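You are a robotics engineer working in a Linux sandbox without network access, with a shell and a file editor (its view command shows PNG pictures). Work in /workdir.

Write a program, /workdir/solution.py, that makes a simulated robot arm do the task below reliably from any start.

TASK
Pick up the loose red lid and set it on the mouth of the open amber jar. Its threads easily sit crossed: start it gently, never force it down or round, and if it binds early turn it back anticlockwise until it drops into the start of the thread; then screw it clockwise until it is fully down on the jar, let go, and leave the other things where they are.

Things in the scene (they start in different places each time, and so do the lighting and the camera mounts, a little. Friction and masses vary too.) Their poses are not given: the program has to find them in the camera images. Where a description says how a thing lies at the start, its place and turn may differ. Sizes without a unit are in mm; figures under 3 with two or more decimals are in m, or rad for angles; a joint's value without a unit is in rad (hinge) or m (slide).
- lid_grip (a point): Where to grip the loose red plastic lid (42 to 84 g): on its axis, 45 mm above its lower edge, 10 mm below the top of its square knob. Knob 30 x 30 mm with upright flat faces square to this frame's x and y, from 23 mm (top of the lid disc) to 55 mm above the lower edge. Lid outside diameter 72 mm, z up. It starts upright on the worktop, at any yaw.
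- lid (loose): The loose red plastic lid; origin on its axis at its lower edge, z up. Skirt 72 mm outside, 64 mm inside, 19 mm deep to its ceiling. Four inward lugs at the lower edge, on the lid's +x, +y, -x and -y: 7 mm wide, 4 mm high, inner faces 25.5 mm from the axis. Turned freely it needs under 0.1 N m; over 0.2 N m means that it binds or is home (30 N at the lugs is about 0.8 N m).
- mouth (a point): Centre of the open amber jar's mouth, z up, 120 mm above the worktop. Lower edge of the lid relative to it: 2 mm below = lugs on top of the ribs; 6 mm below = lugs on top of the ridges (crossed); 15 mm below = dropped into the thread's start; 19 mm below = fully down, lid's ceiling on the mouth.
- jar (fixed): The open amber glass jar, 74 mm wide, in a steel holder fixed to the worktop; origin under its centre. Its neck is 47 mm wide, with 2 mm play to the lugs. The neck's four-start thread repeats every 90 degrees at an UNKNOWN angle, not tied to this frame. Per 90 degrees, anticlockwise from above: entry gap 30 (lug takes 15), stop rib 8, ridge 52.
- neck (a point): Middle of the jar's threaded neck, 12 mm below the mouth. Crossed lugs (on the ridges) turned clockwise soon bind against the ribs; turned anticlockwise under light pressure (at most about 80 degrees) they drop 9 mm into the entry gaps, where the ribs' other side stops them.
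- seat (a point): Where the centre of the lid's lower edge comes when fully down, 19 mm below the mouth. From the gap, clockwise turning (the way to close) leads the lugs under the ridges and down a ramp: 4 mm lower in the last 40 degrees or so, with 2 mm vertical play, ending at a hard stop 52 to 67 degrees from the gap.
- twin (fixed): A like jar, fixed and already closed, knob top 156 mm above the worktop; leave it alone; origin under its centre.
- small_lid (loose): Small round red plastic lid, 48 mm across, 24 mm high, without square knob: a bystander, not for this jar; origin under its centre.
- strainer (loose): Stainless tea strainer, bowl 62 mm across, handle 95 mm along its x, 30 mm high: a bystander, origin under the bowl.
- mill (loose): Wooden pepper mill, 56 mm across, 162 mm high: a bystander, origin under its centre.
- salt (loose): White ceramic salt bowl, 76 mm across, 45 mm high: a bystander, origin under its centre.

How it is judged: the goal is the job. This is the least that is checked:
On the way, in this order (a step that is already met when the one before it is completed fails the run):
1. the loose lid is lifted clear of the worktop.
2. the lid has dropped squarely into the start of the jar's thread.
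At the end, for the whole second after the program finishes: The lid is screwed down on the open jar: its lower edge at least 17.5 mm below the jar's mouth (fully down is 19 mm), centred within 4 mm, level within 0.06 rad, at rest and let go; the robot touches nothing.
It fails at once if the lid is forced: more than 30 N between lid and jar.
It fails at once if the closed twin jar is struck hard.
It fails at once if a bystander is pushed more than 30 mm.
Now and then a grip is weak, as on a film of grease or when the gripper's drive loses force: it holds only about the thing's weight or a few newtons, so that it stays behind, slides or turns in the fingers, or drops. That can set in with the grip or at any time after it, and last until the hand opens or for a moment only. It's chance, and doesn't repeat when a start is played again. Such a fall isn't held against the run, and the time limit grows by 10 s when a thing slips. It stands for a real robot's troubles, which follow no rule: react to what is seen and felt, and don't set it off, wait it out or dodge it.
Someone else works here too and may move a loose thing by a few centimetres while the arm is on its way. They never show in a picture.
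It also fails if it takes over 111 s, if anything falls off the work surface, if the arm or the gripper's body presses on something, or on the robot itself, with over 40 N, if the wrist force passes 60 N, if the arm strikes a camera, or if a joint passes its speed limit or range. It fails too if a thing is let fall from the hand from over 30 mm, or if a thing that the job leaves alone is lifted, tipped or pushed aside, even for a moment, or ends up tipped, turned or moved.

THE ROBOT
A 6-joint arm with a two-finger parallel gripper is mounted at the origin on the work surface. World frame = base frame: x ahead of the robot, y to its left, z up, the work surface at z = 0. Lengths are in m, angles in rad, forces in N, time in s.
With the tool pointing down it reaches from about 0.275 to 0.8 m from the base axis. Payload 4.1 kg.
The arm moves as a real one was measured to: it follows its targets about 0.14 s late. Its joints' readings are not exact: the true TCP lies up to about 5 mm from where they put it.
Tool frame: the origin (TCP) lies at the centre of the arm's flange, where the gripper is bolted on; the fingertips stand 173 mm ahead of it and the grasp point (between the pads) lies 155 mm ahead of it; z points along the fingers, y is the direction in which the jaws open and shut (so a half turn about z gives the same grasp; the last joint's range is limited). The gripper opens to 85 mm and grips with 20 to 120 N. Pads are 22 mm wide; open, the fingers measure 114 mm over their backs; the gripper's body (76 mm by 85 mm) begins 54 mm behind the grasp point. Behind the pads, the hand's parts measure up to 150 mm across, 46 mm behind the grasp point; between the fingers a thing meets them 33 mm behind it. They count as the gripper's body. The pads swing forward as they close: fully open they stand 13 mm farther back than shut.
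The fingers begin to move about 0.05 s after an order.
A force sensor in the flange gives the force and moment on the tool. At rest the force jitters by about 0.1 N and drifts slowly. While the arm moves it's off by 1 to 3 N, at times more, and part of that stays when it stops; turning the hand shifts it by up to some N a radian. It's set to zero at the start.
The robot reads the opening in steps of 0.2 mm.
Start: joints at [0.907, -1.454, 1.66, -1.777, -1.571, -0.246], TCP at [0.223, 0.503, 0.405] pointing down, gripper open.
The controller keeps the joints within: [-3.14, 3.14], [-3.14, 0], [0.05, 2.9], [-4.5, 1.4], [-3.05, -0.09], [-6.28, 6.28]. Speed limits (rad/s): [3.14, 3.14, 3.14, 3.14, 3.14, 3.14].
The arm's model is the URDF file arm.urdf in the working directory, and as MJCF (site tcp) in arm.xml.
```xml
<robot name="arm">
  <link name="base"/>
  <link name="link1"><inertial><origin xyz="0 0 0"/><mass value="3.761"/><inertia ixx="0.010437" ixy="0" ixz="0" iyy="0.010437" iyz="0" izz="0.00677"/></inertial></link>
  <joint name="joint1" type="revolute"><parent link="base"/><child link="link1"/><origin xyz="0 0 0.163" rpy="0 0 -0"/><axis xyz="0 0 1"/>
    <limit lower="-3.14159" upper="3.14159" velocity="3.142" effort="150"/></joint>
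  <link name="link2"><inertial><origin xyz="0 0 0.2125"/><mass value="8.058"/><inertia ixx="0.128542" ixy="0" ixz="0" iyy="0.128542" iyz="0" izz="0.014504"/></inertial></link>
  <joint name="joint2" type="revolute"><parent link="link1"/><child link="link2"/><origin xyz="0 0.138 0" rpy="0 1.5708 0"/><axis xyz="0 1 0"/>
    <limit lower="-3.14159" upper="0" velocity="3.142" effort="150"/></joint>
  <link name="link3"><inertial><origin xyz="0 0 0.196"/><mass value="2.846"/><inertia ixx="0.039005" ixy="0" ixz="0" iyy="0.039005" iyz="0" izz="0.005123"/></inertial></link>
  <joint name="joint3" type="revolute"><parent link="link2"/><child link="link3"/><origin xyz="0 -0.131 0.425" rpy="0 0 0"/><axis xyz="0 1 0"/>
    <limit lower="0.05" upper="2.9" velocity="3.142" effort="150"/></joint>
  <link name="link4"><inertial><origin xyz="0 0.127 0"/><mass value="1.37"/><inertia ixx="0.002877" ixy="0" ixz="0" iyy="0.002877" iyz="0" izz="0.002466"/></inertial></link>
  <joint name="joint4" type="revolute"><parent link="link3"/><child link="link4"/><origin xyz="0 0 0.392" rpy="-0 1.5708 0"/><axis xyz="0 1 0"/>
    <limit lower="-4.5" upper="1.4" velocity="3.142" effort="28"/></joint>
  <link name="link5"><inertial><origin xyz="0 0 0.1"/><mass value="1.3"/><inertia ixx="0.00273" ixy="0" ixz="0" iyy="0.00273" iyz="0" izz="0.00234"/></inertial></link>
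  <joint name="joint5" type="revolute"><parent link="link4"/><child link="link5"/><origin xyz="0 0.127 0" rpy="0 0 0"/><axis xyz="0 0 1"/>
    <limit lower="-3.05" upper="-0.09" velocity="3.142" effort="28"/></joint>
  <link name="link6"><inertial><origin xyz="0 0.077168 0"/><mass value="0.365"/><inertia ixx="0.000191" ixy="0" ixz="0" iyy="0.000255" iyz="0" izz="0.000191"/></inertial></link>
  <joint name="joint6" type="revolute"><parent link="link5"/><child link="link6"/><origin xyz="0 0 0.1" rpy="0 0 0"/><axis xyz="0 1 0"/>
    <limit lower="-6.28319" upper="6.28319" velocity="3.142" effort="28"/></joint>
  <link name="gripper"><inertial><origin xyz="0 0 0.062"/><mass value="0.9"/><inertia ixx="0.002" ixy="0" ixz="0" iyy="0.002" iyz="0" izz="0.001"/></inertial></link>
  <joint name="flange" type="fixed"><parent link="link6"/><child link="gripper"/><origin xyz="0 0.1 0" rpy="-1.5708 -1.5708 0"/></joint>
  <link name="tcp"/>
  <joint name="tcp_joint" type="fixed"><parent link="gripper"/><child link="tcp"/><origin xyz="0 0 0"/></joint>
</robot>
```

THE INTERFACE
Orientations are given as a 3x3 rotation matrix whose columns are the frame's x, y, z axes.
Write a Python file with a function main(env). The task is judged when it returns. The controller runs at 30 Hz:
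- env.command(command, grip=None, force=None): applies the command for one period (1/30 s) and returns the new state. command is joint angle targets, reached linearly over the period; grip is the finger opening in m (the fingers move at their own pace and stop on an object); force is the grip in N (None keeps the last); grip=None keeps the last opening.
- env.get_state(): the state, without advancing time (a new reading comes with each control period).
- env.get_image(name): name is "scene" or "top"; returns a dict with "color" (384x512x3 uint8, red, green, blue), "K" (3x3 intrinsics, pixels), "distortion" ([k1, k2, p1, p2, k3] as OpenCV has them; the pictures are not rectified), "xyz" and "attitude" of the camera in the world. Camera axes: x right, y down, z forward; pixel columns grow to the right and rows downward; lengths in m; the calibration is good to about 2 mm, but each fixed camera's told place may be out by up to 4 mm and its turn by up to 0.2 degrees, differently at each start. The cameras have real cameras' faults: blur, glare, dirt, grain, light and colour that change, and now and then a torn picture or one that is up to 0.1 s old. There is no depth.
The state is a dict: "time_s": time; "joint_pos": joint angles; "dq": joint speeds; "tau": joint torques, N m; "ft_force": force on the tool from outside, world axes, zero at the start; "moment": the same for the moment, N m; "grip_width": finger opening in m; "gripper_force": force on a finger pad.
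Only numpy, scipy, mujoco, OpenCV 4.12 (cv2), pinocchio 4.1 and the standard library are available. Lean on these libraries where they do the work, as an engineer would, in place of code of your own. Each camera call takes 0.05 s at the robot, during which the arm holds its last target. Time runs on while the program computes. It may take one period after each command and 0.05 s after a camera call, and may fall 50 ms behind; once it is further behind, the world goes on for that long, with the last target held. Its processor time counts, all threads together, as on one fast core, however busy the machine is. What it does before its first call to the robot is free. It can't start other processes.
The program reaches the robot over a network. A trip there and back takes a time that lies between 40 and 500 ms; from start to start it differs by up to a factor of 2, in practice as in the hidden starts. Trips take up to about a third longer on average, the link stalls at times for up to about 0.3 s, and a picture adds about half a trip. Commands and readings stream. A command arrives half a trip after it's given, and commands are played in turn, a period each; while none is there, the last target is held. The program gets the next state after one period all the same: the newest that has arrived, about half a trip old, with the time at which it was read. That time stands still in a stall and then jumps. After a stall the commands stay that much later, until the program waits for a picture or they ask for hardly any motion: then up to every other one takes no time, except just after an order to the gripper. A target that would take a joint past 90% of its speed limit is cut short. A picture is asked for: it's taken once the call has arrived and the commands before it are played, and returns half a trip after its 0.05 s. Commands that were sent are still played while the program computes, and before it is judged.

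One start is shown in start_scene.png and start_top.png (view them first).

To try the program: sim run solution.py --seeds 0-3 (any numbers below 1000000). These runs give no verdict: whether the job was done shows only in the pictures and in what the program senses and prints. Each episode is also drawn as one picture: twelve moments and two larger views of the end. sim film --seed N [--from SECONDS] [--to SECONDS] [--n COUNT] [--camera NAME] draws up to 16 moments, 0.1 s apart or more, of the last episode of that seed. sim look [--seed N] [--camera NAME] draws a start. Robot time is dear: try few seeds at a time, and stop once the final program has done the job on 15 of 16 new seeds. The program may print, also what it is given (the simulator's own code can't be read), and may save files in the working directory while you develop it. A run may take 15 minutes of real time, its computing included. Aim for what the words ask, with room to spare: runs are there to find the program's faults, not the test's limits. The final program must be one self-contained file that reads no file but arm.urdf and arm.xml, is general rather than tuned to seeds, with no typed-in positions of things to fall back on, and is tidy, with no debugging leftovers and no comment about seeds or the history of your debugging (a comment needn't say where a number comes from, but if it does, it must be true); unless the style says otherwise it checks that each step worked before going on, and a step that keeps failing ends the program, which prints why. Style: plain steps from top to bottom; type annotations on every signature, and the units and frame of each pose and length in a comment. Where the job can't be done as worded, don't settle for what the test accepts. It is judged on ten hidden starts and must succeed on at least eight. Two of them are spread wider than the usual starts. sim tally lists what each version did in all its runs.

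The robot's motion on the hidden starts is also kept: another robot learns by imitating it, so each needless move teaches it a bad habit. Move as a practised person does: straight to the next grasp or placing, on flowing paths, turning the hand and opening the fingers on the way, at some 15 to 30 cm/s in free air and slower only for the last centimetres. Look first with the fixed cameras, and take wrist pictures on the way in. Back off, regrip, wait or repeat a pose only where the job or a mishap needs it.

View /workdir/start_scene.png

View /workdir/start_top.png

```bash
cd /workdir; ls -la; cat arm.xml; sim --help; sim run --help; sim look --help; sim film --help; nproc
```

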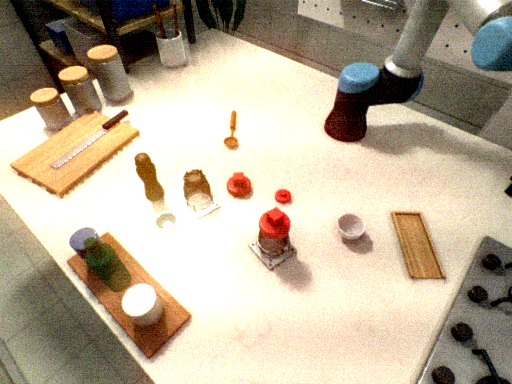

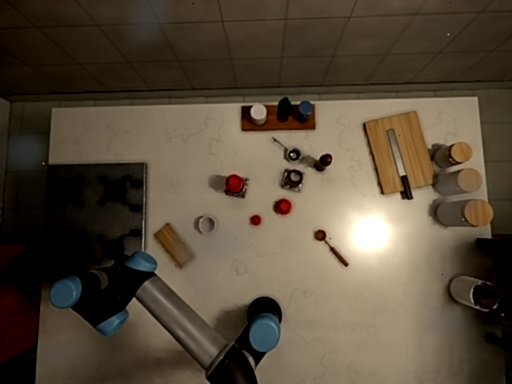

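```text
total 580
drwxr-xr-x  3 agent agent   4096 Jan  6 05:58 .
drwxr-xr-x 23 root  root    4096 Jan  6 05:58 ..
-rw-r--r--  1 agent agent   2848 Jan  1  1970 arm.urdf
-rw-r--r--  1 agent agent   1903 Jan  1  1970 arm.xml
drwxr-xr-x  2 agent agent   4096 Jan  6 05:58 pics
-rw-r--r--  1 agent agent 351800 Jan  1  1970 start_scene.png
-rw-r--r--  1 agent agent 219883 Jan  1  1970 start_top.png
<mujoco model="arm">
  <compiler angle="radian" eulerseq="XYZ"/>
  <worldbody>
    <body name="link1" pos="0 0 0.163" euler="0 0 -0">
      <joint name="joint1" axis="0 0 1" range="-3.14159 3.14159" armature="2.92"/>
      <inertial pos="0 0 0" mass="3.761" fullinertia="0.010437 0.010437 0.00677 0 0 0"/>
      <body name="link2" pos="0 0.138 0" euler="0 1.5708 0">
        <joint name="joint2" axis="0 1 0" range="-3.14159 0" armature="2.92"/>
        <inertial pos="0 0 0.2125" mass="8.058" fullinertia="0.128542 0.128542 0.014504 0 0 0"/>
        <body name="link3" pos="0 -0.131 0.425" euler="0 0 0">
          <joint name="joint3" axis="0 1 0" range="0.05 2.9" armature="2.59"/>
          <inertial pos="0 0 0.196" mass="2.846" fullinertia="0.039005 0.039005 0.005123 0 0 0"/>
          <body name="link4" pos="0 0 0.392" euler="-0 1.5708 0">
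            <joint name="joint4" axis="0 1 0" range="-4.5 1.4" armature="0.302"/>
            <inertial pos="0 0.127 0" mass="1.37" fullinertia="0.002877 0.002877 0.002466 0 0 0"/>
            <body name="link5" pos="0 0.127 0" euler="0 0 0">
              <joint name="joint5" axis="0 0 1" range="-3.05 -0.09" armature="0.297"/>
              <inertial pos="0 0 0.1" mass="1.3" fullinertia="0.00273 0.00273 0.00234 0 0 0"/>
              <body name="link6" pos="0 0 0.1" euler="0 0 0">
                <joint name="joint6" axis="0 1 0" range="-6.28319 6.28319" armature="0.292"/>
                <inertial pos="0 0.077168 0" mass="0.365" fullinertia="0.000191 0.000255 0.000191 0 0 0"/>
                <body name="gripper" pos="0 0.1 0" euler="-1.5708 -1.5708 0">
                  <inertial pos="0 0 0.062" mass="0.9" diaginertia="0.002 0.002 0.001"/>
                  <site name="tcp" pos="0 0 0"/>
                </body>
              </body>
            </body>
          </body>
        </body>
      </body>
    </body>
  </worldbody>
</mujoco>usage: sim [-h] {run,look,film,tally} ...

positional arguments:
  {run,look,film,tally}

options:
  -h, --help            show this help message and exit
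usage: sim run [-h] [--seeds SEEDS] [--film] program

positional arguments:
  program

options:
  -h, --help     show this help message and exit
  --seeds SEEDS
  --film
usage: sim look [-h] [--seed SEED] [--camera CAMERA]

options:
  -h, --help       show this help message and exit
  --seed SEED
  --camera CAMERA
usage: sim film [-h] [--seed SEED] [--from START] [--to STOP] [--n N]
                [--camera CAMERA]

options:
  -h, --help       show this help message and exit
  --seed SEED
  --from START
  --to STOP
  --n N
  --camera CAMERA
4
```

```bash
cd /workdir; mkdir -p data; cat > cap.py <<'E'
import numpy as np, pickle, time, os
def main(env):
    s=env.get_state(); print(s)
    out=[]
    for i in range(3):
        for n in ("scene","top"):
            im=env.get_image(n); im['name']=n; out.append(im)
            if i==0: print({k:v for k,v in im.items() if k!='color'})
            print(env.get_state()['time_s'])
    k=len(os.listdir('data'))
    pickle.dump(out,open(f'data/cap_{time.time():.3f}_{np.random.randint(1e6)}.pkl','wb'))
E
time sim run cap.py --seeds 0-1; ls data pics
```

```text
seed 0: ran (2.99 s)
  peaks (forces smoothed over 0.04 s; joint_speed as a share of its limit): {'wrist_N': 0.02, 'joint_speed': 0.0}
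  printed:
    {'time_s': 0.0, 'joint_pos': array([ 0.906876, -1.453512,  1.660032, -1.777296, -1.5708  , -0.246144]), 'dq': array([ 2.73144527e-04, -3.06324613e-04, -6.97676048e-04, -9.77399476e-05,
           -5.07595837e-04,  9.70715495e-05]), 'tau': array([ 1.91810864e-02, -2.78470376e+01, -2.26635441e+01, -2.53051006e+00,
           -9.86273372e-03,  9.62618381e-03]), 'ft_force': array([0., 0., 0.]), 'moment': array([-2.76109733e-05, -3.88495216e-04,  2.35004796e-04]), 'gripper_force': 0.0, 'grip_width': 0.085407}
    {'K': array([[314.256,   0.   , 257.388],
           [  0.   , 313.776, 194.5  ],
           [  0.   ,   0.   ,   1.   ]]), 'distortion': array([-0.05363,  0.0599 ,  0.00045,  0.00134, -0.0205 ]), 'xyz': array([0.92841318, 0.31537408, 0.74845722]), 'attitude': array([[-0.60999733,  0.61718097, -0.4969818 ],
           [ 0.79238502,  0.47937849, -0.3772562 ],
           [ 0.00540704, -0.62392621, -0.78146455]]), 'name': 'scene'}
    0.2083
    {'K': array([[279.75466667,   0.        , 256.57733333],
           [  0.        , 279.584     , 195.42533333],
           [  0.        ,   0.        ,   1.        ]]), 'distortion': array([0., 0., 0., 0., 0.]), 'xyz': array([ 0.36109262, -0.00148242,  1.24042761]), 'attitude': array([[ 1.24393493e-02, -9.91111463e-01,  1.32451235e-01],
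           [-9.99922617e-01, -1.23494487e-02,  1.50022423e-03],
           [ 1.48810307e-04, -1.32459648e-01, -9.91188388e-01]]), 'name': 'top'}
    0.4833
    0.7583
    1.05
    1.3333
    1.6167
seed 1: ran (2.73 s)
  peaks (forces smoothed over 0.04 s; joint_speed as a share of its limit): {'wrist_N': 0.02, 'joint_speed': 0.0}
  printed:
    {'time_s': 0.0, 'joint_pos': array([ 0.9069  , -1.453488,  1.660008, -1.77732 , -1.570788, -0.246084]), 'dq': array([-1.41550424e-04, -1.39935947e-05, -6.09228764e-04,  1.26884486e-04,
            6.46370766e-04,  6.20321344e-04]), 'tau': array([ 2.43745673e-02, -2.78784425e+01, -2.26516908e+01, -2.52695342e+00,
            1.66020891e-02,  2.23487916e-02]), 'ft_force': array([0., 0., 0.]), 'moment': array([0.00450288, 0.00300175, 0.00169673]), 'gripper_force': 0.0, 'grip_width': 0.085407}
    {'K': array([[314.256,   0.   , 257.388],
           [  0.   , 313.776, 194.5  ],
           [  0.   ,   0.   ,   1.   ]]), 'distortion': array([-0.05363,  0.0599 ,  0.00045,  0.00134, -0.0205 ]), 'xyz': array([0.9116988 , 0.33553795, 0.75081069]), 'attitude': array([[-0.65311064,  0.60772746, -0.45178959],
           [ 0.75714136,  0.51338705, -0.40394394],
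           [-0.0135449 , -0.60588867, -0.79543413]]), 'name': 'scene'}
    0.1667
    {'K': array([[279.75466667,   0.        , 256.57733333],
           [  0.        , 279.584     , 195.42533333],
           [  0.        ,   0.        ,   1.        ]]), 'distortion': array([0., 0., 0., 0., 0.]), 'xyz': array([0.36292573, 0.01843858, 1.22390331]), 'attitude': array([[ 0.01414144, -0.99053172,  0.13655379],
           [-0.99952524, -0.01774241, -0.02518925],
           [ 0.02737354, -0.13613275, -0.99031236]]), 'name': 'top'}
    0.4083
    0.65
    0.8833
    1.125
    1.3667
2 run
data:
cap_1799215165.998_966112.pkl
cap_1799215166.055_217944.pkl

pics:

real	0m13.809s
user	0m0.058s
sys	0m0.024s
```

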